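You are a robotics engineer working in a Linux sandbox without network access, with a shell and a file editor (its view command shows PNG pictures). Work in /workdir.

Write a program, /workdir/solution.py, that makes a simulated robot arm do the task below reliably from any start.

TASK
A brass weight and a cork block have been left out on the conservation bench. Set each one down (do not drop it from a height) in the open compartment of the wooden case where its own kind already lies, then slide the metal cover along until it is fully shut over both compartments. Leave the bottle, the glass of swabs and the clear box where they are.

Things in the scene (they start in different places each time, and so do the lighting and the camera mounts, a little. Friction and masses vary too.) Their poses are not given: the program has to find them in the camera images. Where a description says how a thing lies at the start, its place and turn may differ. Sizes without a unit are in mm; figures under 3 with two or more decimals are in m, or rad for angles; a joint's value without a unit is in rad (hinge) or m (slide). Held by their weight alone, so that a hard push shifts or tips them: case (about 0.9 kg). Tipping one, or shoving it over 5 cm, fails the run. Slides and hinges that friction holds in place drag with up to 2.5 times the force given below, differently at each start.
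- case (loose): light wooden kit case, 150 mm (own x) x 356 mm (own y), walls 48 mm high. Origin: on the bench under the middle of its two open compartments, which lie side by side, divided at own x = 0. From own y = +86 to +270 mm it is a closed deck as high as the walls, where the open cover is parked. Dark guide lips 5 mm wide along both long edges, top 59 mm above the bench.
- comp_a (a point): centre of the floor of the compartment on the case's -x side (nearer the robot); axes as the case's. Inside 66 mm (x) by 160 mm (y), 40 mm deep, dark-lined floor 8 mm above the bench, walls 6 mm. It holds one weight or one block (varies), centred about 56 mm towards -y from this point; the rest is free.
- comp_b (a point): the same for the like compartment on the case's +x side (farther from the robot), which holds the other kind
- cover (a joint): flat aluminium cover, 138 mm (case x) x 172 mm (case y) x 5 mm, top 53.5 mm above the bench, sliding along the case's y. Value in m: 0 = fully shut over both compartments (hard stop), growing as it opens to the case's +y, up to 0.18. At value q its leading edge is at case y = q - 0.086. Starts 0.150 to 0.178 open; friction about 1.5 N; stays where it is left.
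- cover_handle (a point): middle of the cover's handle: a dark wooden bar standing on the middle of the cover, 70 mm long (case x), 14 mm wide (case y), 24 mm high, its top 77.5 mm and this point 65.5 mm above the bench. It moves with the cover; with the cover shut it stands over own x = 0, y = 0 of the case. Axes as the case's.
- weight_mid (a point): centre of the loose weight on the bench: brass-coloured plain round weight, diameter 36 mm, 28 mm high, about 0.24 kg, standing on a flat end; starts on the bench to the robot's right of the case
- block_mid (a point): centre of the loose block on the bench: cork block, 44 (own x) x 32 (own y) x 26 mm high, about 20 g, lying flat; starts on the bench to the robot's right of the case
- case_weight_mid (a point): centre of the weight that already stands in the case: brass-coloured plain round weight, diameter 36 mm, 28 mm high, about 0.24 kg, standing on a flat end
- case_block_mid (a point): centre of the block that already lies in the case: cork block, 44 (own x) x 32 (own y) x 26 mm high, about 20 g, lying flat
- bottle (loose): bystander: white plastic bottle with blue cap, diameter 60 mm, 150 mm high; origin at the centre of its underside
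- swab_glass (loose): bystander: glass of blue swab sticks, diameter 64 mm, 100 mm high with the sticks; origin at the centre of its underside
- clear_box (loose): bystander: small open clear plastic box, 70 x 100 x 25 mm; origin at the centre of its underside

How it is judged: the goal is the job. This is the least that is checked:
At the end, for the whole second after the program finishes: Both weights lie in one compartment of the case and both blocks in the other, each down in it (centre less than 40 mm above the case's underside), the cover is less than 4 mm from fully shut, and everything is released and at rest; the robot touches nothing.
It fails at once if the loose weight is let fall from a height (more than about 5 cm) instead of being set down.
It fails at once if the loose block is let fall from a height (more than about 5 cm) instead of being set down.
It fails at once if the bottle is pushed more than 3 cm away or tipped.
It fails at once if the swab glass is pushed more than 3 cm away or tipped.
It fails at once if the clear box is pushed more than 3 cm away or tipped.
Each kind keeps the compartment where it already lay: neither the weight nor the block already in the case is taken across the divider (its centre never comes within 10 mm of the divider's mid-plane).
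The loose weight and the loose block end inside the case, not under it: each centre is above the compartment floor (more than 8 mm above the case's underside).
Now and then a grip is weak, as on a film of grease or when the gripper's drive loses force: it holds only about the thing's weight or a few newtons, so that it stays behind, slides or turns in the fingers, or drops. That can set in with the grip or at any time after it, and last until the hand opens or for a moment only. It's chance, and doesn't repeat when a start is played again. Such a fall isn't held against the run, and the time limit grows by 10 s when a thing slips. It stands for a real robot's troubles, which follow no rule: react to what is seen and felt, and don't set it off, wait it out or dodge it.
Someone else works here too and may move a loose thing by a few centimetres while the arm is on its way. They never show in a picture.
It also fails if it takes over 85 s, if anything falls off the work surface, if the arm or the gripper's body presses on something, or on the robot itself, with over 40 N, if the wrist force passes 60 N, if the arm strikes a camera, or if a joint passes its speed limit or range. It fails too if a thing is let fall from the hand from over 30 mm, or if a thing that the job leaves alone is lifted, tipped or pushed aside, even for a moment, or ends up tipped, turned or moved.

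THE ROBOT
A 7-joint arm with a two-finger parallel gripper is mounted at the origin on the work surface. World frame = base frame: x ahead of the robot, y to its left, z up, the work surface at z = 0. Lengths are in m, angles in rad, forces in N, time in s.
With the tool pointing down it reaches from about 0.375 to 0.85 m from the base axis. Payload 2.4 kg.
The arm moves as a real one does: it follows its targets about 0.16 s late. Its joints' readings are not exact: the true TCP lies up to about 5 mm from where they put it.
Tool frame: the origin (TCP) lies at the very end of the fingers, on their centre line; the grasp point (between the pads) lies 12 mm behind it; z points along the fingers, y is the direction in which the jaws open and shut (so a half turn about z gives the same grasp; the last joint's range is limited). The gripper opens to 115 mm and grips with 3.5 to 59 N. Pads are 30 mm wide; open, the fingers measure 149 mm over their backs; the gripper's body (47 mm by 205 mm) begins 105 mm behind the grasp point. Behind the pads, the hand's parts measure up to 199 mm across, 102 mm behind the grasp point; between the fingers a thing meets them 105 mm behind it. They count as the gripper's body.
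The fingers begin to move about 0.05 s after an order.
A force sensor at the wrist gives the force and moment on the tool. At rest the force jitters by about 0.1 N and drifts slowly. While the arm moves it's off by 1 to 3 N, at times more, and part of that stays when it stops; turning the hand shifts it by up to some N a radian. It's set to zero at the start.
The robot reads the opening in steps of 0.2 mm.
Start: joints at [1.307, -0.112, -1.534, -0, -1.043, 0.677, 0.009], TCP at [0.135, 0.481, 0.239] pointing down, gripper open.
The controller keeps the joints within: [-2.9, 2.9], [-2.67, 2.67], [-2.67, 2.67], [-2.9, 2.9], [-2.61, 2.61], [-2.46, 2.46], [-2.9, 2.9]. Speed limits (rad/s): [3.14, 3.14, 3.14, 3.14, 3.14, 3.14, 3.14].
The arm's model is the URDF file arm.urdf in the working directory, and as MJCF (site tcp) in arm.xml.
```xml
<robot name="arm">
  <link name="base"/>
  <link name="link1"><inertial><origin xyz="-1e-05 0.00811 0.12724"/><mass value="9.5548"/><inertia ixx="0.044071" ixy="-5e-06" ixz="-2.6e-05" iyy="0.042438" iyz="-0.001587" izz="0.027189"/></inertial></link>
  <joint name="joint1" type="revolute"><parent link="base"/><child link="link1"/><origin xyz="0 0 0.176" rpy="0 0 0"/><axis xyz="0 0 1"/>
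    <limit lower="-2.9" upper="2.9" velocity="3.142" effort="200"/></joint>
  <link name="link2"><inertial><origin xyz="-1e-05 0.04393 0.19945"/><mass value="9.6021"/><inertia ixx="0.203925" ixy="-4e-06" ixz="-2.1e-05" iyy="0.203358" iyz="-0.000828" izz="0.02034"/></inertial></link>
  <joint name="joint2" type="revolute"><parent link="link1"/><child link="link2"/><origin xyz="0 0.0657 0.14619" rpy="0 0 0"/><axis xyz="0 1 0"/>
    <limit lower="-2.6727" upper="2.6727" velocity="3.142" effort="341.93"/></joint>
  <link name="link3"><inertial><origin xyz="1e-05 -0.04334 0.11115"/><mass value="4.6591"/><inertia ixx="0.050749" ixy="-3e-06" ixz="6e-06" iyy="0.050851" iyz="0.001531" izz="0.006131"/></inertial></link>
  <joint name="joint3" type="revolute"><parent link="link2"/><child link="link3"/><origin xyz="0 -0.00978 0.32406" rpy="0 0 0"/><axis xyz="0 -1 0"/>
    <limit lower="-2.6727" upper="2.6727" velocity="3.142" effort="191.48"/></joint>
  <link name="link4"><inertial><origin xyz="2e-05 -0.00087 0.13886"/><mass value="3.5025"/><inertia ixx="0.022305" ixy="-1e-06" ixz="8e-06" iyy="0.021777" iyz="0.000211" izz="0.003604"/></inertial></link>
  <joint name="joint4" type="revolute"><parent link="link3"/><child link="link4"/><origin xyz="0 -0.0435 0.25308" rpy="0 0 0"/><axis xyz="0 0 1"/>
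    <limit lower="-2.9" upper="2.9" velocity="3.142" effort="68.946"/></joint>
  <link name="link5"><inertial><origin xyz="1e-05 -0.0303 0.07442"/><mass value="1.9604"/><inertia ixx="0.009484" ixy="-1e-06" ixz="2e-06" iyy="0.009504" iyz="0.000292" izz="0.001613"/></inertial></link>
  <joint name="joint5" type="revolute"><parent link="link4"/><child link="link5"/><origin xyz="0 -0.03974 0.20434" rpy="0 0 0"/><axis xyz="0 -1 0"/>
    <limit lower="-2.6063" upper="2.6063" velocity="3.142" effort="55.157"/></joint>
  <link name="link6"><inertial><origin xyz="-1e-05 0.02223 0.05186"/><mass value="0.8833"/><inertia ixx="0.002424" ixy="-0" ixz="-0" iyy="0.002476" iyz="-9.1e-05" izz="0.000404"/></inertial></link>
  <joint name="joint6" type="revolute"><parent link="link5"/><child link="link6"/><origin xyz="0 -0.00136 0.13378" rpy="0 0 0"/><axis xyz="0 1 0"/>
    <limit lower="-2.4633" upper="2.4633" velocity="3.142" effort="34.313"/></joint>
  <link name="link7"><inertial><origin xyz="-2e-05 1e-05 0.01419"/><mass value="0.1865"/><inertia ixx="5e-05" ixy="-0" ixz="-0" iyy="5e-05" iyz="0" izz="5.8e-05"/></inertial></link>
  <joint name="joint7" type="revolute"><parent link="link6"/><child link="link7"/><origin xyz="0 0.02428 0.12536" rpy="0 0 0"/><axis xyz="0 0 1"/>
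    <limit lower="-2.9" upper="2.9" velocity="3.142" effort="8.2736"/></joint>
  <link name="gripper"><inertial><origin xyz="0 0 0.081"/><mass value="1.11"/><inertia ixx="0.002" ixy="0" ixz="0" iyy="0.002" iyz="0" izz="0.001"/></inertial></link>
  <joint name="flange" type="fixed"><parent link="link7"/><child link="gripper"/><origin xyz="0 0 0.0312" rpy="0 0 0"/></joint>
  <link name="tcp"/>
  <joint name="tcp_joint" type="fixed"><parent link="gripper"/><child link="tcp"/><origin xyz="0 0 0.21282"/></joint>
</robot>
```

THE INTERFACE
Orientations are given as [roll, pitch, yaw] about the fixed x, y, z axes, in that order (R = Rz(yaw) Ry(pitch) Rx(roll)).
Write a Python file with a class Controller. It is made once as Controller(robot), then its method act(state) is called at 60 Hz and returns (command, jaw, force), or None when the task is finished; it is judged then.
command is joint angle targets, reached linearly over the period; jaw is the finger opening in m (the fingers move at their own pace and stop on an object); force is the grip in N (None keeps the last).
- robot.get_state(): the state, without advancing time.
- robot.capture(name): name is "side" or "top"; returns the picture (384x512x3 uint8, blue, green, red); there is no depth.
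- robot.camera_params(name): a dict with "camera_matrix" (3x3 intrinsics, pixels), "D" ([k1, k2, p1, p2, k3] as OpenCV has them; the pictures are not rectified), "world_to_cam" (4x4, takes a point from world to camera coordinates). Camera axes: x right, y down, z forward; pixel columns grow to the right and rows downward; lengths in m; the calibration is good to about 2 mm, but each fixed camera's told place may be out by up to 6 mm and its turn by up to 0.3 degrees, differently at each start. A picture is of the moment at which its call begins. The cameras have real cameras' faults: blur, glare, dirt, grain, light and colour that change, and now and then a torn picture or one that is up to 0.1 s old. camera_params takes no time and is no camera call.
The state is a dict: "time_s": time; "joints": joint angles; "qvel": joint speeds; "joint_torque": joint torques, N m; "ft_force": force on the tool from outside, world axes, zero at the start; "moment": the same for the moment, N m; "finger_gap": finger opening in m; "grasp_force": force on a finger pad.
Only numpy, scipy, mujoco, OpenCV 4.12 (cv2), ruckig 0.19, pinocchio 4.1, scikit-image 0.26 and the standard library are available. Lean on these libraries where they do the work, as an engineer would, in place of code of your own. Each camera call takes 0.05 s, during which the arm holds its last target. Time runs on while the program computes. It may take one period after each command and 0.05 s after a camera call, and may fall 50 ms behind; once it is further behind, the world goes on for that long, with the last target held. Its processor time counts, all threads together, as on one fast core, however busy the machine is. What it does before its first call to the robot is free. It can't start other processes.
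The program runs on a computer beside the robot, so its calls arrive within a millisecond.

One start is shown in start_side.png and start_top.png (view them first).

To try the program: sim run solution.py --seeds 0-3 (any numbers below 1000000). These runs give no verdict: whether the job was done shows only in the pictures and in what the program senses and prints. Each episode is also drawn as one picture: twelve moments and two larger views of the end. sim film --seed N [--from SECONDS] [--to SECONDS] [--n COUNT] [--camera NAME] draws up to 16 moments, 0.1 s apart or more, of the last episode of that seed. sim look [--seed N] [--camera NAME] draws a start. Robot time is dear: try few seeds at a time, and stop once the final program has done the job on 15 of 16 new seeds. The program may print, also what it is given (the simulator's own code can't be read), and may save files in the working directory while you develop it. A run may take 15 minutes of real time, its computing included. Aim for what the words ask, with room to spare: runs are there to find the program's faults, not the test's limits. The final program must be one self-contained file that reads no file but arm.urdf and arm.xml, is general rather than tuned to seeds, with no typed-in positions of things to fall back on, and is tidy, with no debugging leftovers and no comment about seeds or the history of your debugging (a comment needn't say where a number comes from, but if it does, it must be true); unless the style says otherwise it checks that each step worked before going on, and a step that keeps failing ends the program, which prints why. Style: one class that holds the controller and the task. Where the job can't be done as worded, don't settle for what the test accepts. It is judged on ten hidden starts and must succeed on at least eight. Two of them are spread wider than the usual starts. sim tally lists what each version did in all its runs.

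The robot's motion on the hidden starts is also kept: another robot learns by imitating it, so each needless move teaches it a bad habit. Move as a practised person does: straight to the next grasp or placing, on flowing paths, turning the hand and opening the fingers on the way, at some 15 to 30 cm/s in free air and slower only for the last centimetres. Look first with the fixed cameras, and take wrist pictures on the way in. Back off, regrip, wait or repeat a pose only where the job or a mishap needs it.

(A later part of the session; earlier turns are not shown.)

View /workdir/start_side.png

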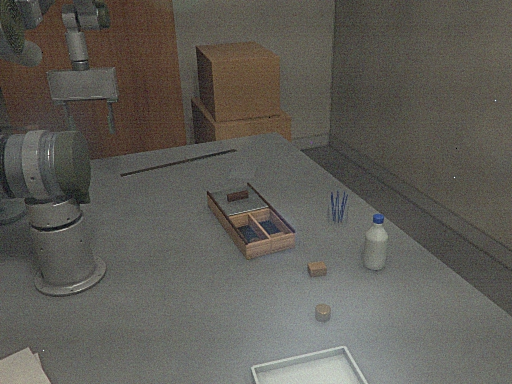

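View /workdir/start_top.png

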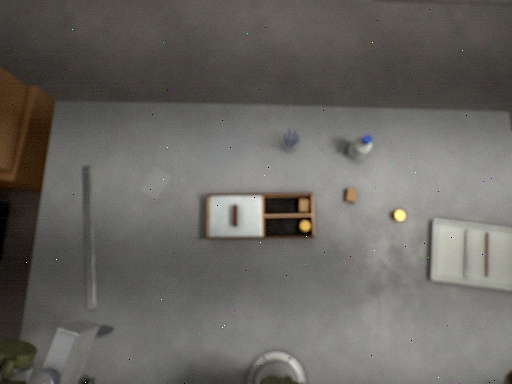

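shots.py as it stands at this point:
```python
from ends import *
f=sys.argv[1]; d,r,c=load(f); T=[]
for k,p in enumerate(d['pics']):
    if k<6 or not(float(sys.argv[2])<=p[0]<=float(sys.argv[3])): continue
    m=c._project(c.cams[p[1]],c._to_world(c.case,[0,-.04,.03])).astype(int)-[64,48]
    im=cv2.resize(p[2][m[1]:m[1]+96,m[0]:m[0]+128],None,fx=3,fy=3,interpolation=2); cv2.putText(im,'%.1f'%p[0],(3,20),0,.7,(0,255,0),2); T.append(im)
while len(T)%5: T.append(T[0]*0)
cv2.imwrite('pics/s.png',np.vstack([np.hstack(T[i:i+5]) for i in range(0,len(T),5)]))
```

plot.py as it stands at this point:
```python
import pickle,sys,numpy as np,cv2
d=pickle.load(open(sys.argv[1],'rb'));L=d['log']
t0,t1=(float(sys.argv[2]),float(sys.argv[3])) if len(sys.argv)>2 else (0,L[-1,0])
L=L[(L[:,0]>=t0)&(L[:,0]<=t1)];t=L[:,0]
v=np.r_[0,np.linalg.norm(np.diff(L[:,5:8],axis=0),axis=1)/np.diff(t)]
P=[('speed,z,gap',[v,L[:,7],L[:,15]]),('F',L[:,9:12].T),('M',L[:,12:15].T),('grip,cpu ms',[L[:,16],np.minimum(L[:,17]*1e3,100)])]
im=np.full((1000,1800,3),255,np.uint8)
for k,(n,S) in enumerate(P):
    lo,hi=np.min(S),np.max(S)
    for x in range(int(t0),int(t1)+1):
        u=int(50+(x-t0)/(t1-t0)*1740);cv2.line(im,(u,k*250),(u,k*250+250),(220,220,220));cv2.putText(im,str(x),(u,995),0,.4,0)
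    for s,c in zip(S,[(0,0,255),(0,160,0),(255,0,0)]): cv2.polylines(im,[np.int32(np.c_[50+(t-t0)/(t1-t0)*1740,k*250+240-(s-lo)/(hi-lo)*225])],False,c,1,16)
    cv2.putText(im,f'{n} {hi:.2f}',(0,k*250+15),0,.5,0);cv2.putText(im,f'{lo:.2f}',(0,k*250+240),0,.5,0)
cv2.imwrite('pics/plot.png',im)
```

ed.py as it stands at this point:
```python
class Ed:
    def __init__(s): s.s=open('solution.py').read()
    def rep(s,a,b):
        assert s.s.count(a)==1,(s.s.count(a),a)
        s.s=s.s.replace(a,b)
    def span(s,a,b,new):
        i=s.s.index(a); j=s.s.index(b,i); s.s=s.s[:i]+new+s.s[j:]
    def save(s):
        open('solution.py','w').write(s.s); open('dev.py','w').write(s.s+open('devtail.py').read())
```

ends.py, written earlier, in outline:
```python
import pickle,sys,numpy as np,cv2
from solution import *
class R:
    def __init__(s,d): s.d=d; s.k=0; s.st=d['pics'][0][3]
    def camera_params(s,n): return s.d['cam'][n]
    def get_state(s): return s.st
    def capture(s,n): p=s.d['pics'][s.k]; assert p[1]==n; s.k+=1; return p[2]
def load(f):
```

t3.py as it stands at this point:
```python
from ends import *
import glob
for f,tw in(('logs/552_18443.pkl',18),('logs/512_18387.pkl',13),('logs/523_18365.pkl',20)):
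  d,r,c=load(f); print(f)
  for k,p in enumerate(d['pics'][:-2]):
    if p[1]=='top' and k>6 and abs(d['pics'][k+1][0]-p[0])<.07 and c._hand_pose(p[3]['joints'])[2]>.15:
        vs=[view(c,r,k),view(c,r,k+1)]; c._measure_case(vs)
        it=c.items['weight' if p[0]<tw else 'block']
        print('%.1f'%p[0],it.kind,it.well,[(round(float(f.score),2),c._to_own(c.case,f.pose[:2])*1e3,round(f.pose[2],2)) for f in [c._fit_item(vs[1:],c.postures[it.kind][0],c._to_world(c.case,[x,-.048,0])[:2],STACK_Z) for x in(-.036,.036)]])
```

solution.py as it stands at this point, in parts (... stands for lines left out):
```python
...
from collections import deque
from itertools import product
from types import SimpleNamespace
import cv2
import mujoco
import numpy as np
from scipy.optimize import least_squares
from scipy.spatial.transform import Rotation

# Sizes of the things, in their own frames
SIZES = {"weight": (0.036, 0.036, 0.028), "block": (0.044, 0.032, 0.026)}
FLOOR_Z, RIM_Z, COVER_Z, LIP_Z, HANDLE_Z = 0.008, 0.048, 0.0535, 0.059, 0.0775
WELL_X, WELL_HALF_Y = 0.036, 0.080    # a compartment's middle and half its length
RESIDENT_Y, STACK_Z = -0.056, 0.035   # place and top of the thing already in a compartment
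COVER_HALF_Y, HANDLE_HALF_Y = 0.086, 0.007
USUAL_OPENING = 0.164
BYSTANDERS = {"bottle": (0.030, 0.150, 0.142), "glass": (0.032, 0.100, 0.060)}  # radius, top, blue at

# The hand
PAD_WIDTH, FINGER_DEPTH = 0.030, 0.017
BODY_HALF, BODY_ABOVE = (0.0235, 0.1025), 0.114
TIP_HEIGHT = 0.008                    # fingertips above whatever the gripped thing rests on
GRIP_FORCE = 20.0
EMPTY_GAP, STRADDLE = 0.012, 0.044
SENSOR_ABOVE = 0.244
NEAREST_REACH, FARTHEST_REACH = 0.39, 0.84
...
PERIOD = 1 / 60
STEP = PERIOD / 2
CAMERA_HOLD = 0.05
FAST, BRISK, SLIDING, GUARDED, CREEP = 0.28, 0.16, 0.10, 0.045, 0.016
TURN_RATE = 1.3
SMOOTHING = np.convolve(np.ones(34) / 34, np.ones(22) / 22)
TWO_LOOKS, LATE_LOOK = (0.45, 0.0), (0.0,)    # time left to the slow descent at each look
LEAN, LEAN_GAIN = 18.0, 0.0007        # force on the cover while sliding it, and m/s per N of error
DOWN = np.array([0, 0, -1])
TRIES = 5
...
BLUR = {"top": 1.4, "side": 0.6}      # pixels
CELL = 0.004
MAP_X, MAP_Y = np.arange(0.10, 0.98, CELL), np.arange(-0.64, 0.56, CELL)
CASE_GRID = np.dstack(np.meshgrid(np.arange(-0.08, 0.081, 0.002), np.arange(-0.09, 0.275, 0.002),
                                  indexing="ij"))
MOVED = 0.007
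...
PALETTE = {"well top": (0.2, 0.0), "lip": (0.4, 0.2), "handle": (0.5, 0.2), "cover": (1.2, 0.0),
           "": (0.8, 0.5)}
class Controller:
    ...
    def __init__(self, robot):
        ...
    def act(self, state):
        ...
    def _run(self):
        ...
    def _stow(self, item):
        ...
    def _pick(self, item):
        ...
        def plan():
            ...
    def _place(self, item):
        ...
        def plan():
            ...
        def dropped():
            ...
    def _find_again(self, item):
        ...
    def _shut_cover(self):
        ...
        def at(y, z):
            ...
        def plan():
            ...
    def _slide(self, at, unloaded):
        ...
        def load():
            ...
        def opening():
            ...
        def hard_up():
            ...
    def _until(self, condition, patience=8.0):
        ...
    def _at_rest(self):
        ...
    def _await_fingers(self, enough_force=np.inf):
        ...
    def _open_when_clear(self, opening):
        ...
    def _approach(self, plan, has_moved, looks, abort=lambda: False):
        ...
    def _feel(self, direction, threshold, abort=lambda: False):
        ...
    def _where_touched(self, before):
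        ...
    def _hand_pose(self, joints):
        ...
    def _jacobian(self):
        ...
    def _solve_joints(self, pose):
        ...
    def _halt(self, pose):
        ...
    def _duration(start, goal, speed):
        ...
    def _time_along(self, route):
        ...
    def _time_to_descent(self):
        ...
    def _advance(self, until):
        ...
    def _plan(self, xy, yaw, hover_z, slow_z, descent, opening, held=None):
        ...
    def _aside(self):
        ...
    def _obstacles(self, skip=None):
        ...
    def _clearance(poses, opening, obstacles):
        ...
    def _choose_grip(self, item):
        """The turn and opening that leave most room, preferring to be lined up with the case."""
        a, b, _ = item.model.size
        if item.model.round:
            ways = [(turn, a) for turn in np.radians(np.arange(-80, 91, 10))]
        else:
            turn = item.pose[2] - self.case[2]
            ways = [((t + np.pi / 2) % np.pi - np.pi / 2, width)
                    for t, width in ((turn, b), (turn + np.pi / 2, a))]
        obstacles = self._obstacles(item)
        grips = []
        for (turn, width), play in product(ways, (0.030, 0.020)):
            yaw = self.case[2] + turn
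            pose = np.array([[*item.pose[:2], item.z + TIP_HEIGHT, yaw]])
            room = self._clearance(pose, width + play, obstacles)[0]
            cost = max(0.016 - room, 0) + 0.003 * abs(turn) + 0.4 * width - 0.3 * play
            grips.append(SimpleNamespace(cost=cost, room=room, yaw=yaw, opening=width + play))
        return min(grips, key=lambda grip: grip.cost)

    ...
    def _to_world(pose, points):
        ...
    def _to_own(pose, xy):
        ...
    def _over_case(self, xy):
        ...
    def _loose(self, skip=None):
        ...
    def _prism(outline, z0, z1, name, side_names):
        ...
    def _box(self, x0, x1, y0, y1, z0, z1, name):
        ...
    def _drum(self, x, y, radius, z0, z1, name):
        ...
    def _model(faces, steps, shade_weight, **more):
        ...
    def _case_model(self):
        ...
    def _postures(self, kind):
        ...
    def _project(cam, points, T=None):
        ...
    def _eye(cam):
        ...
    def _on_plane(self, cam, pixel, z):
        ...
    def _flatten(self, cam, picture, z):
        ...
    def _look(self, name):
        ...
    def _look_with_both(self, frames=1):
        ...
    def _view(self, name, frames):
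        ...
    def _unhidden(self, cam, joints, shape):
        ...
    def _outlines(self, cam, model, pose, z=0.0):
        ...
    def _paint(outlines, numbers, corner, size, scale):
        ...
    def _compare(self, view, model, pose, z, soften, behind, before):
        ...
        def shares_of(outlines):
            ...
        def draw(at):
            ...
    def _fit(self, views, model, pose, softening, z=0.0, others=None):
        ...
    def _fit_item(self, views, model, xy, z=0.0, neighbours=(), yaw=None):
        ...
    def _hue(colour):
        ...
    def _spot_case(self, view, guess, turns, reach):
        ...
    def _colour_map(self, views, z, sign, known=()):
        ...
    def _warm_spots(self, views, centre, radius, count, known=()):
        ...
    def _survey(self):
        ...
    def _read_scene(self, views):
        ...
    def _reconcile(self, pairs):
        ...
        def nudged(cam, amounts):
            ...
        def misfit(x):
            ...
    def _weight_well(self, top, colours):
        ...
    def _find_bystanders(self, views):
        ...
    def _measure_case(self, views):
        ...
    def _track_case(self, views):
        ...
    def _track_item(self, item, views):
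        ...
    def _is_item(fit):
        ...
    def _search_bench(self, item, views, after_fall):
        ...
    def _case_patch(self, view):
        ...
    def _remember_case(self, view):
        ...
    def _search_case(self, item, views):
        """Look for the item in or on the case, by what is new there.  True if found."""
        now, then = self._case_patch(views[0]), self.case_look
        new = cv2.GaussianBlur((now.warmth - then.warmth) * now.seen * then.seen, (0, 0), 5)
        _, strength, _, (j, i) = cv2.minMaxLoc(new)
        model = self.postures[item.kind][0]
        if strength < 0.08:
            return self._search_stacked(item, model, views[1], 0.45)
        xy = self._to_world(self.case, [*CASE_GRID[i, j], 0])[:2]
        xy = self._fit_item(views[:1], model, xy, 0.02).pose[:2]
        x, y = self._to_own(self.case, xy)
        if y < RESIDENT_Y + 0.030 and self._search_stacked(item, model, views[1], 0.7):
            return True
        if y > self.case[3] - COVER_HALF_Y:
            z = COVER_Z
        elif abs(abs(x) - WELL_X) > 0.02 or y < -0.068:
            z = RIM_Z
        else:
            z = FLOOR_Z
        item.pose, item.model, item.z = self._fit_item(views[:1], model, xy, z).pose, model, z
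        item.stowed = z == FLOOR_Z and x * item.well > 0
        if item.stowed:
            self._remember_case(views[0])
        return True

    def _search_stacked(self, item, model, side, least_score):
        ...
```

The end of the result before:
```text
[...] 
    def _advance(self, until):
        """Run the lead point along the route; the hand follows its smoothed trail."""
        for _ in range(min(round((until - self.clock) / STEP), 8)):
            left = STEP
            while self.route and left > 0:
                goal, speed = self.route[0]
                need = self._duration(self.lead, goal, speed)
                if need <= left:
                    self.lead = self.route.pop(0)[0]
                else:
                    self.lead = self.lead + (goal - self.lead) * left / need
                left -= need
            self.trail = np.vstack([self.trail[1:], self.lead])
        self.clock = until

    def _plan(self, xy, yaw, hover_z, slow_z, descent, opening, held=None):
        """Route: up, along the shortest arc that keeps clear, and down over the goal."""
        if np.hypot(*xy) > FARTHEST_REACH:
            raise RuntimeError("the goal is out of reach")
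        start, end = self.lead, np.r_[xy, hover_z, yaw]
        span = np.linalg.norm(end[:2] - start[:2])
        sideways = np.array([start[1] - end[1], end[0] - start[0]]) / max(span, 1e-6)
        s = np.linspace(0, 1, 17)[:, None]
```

```bash
cd /workdir; python3 shots.py logs/566_18637.pkl 18 39; python3 plot.py logs/566_18637.pkl 19 33
```

View /workdir/pics/s.png

View /workdir/pics/plot.png

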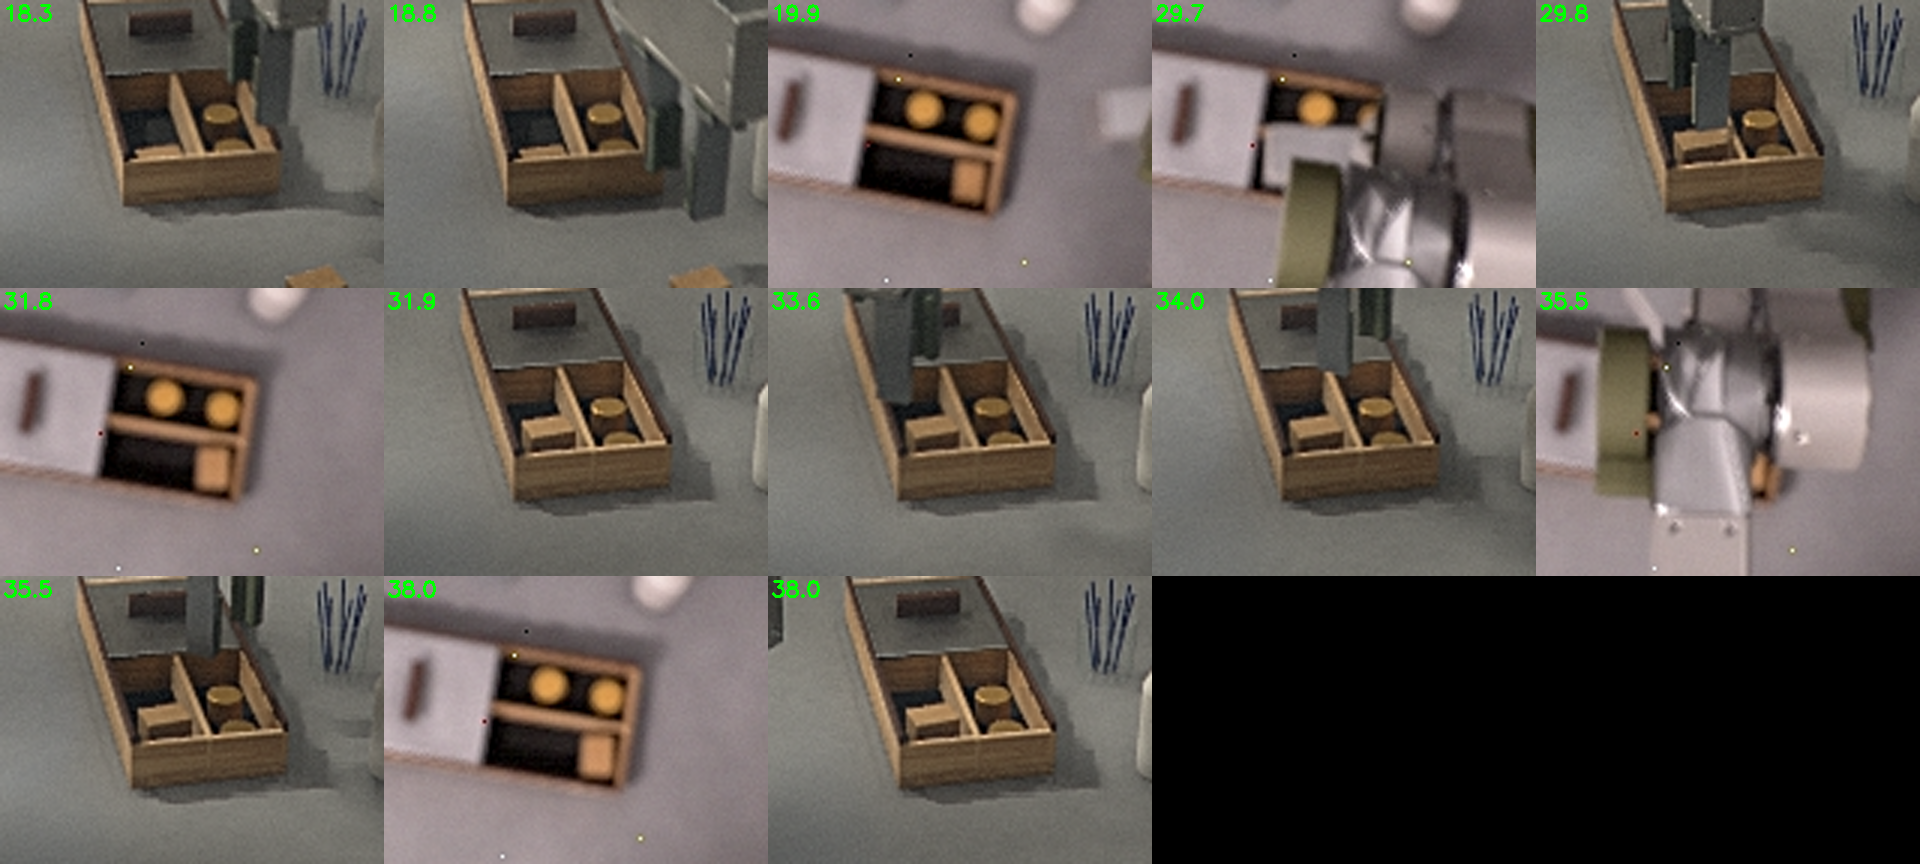

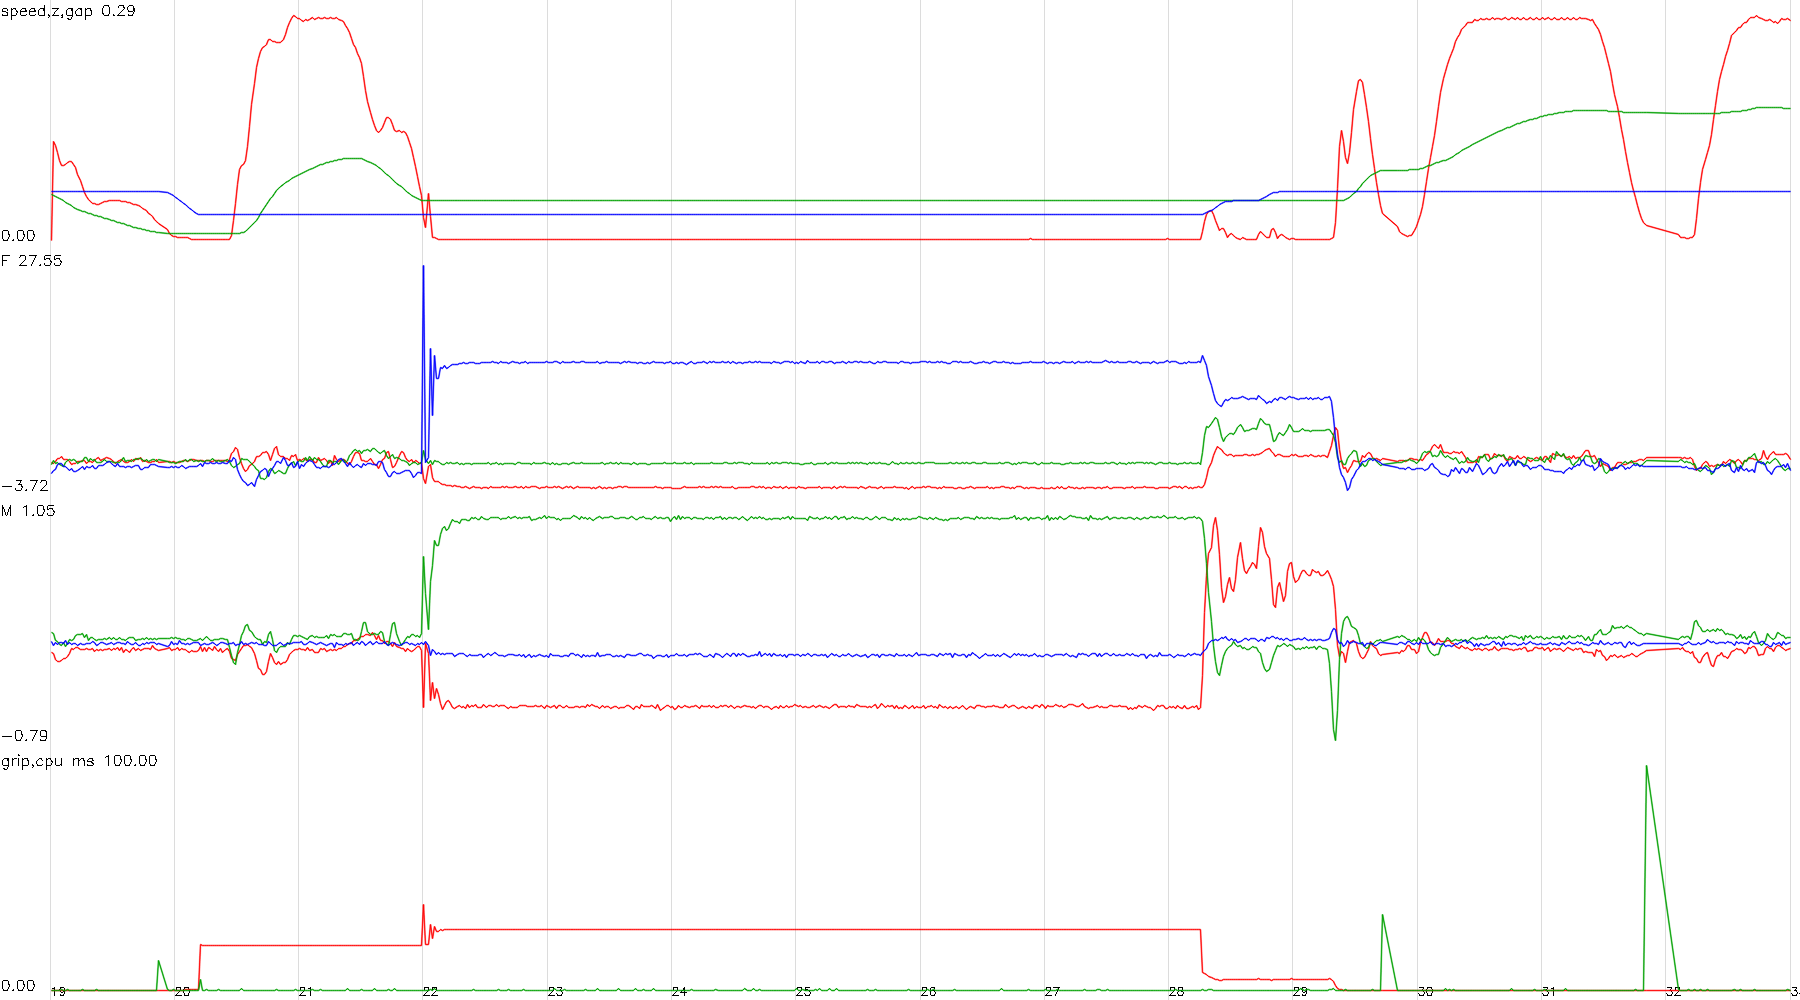

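```bash
cd /workdir; python3 - <<'E'
from ed import Ed
e=Ed()
e.span("        now, then = self._case_patch(views[0])","        if y > self.case[3] - COVER_HALF_Y:",'''        model = self.postures[item.kind][0]
        now, then = self._case_patch(views[0]), self.case_look
        new = np.maximum(now.warmth - cv2.dilate(then.warmth, np.ones((5, 5), np.uint8)), 0)
        _, strength, _, (j, i) = cv2.minMaxLoc(cv2.GaussianBlur(new * now.seen * then.seen, (0, 0), 5))
        clearly_new = strength > 0.1
        if self._search_stacked(item, model, views[1], 0.7 if clearly_new else 0.45):
            return True
        if not clearly_new:
            return False
        xy = self._to_world(self.case, [*CASE_GRID[i, j], 0])[:2]
        xy = self._fit_item(views[:1], model, xy, 0.02).pose[:2]
        x, y = self._to_own(self.case, xy)
''')
e.rep("""                    for t, width in ((turn, b), (turn + np.pi / 2, a))]
""","""                    for t, width in ((turn, b), (turn + np.pi / 2, a))]
            if item.z == FLOOR_Z:     # between the walls the fingers square the block up as they close
                ways = [(0.0, a * abs(np.sin(turn)) + b * abs(np.cos(turn)))]
""")
e.rep("COVER_HALF_Y, HANDLE_HALF_Y = 0.086, 0.007","COVER_HALF_Y, HANDLE_HALF_Y = 0.086, 0.007")
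e.save()
E
cat > t3.py <<'E'
from ends import *
for f,tw in(('logs/566_18637.pkl',18),('logs/552_18443.pkl',18),('logs/512_18387.pkl',13),('logs/523_18365.pkl',20)):
  d,r,c=load(f); print(f)
  for k,p in enumerate(d['pics'][:-2]):
    if p[1]!='top' or k<6: continue
    z=c._hand_pose(p[3]['joints'])[2]
    if z<.013: v=view(c,r,k); c._track_case([v]); c._remember_case(v)
    if abs(d['pics'][k+1][0]-p[0])<.07 and z>.15 and p[0]<40:
        vs=[view(c,r,k),view(c,r,k+1)]; c._measure_case(vs)
        it=c.items['weight' if p[0]<tw else 'block']; c.items['weight'].stowed=p[0]>tw
        now,then=c._case_patch(vs[0]),c.case_look
        st=cv2.GaussianBlur(np.maximum(now.warmth-cv2.dilate(then.warmth,np.ones((5,5),np.uint8)),0)*now.seen*then.seen,(0,0),5).max()
        print('%.1f'%p[0],it.kind,'%.2f'%st,c._search_bench(it,vs,True),c._search_case(it,vs),c._to_own(c.case,it.pose[:2])*1e3,it.z,it.stowed)
E
python3 t3.py
(cat solution.py devtail.py; echo "DROP={'block':(1,-.048,.044)}"; cat injC.py; cat <<'E'
    def _shut_cover(s):
        yield from super()._shut_cover()
        print('INJ shut again'); s.case[3]=0.004
        yield from super()._shut_cover()
E
) > ib.py
sim run ib.py --seeds 11-11 | cut -c1-190
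```

```text
logs/566_18637.pkl
11.5 weight 0.11 False True [ 34.8 -45.1] 0.035 False
31.8 block 0.17 False True [-37.3 -54.8] 0.035 False
38.0 block 0.16 False True [-37.3 -54.8] 0.035 False
logs/552_18443.pkl
11.5 weight 0.09 False True [ 34.6 -45.4] 0.035 False
16.8 weight 0.56 False True [ 29.6 -16.2] 0.008 True
25.3 block 0.14 False True [-39.4 -44.6] 0.035 False
30.4 block 0.15 False True [-40.1 -44.4] 0.035 False
35.6 block 0.14 False True [-40.1 -44.3] 0.035 False
logs/512_18387.pkl
11.7 weight 0.31 False True [-42.   20.6] 0.008 True
20.1 block 0.37 False True [37.7 -2. ] 0.008 True
logs/523_18365.pkl
11.7 weight 0.52 False True [37.4 20.5] 0.008 False
28.2 block 0.40 False True [34.8 15.5] 0.008 True
seed 11: ran (38.04 s, 0.61 s of it while the program computed)
  peaks (forces smoothed over 0.04 s; joint_speed as a share of its limit): {'wrist_N': 27.23, 'joint_speed': 0.22}
  printed:
    0.32 None [528.3  78.8 -11.8 153.7] [array([ 343.9, -424.2,    0. ]), array([ 544.7, -433.3,  -14.1])] [array([ 784., -216.]), array([884., 128.])]
    6.01 feel 3.5 tcp [ 343.4 -424.2   10.1] own [ -78.4 -530.1] gap 66.1 False
    10.59 feel 3.0 tcp [496.1 100.8  16.2] own [-36.  15.] gap 35.5 [-0.6  0.8 -2.6]
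    14.26 feel 3.5 tcp [ 544.4 -433.4   10.1] own [ 120.2 -498.1] gap 62.0 False
    14.61 INJ drop block 0.036 -0.048 0.044
    20.98 cover seen True [529.3  80.8 -11.6 149. ]
    20.98 found block own [ 31.  -46.9] yaw -5 z 0.035 (0.044, 0.032, 0.026) stowed False
    23.71 feel 3.5 tcp [550.2  28.6  50. ] own [ 31. -47.] gap 62.0 [-0.8  0.8 -0.4]
    24.96 The case has moved by 14 mm.
    27.06 feel 3.0 tcp [566.   99.4  23.9] own [36.  11.8] gap 31.7 [-0.8  0.6 -0.5]
    29.48 feel 3.0 tcp [558.2 240.9  55.6] own [  0.3 148.9] gap 43.9 [-0.8  0.6 -0.2]
    32.39 feel 2.2 tcp [525.5  90.2  55.5] own [-1.8 -5.4] gap 43.9 [-1.6  4.  17.3]
    33.34 cover seen True [529.8  95.6 -11.8  -7.8]
    33.34 INJ shut again
    34.91 feel 3.0 tcp [530.8  99.5  55.4] own [0.2 4. ] gap 43.9 [-0.9  0.8 -0.6]
    35.76 feel 2.2 tcp [531.   99.5  55.5] own [0.4 4. ] gap 43.9 False
    36.74 cover seen True [530.2  93.9 -11.6  -3.4]
    36.74 Done: weight and block are in the case and the cover is shut.
    /workdir/logs/530_18705.pkl
seed 11 drawn, picture: /workdir/pics/film_44_11.png
1 run
```

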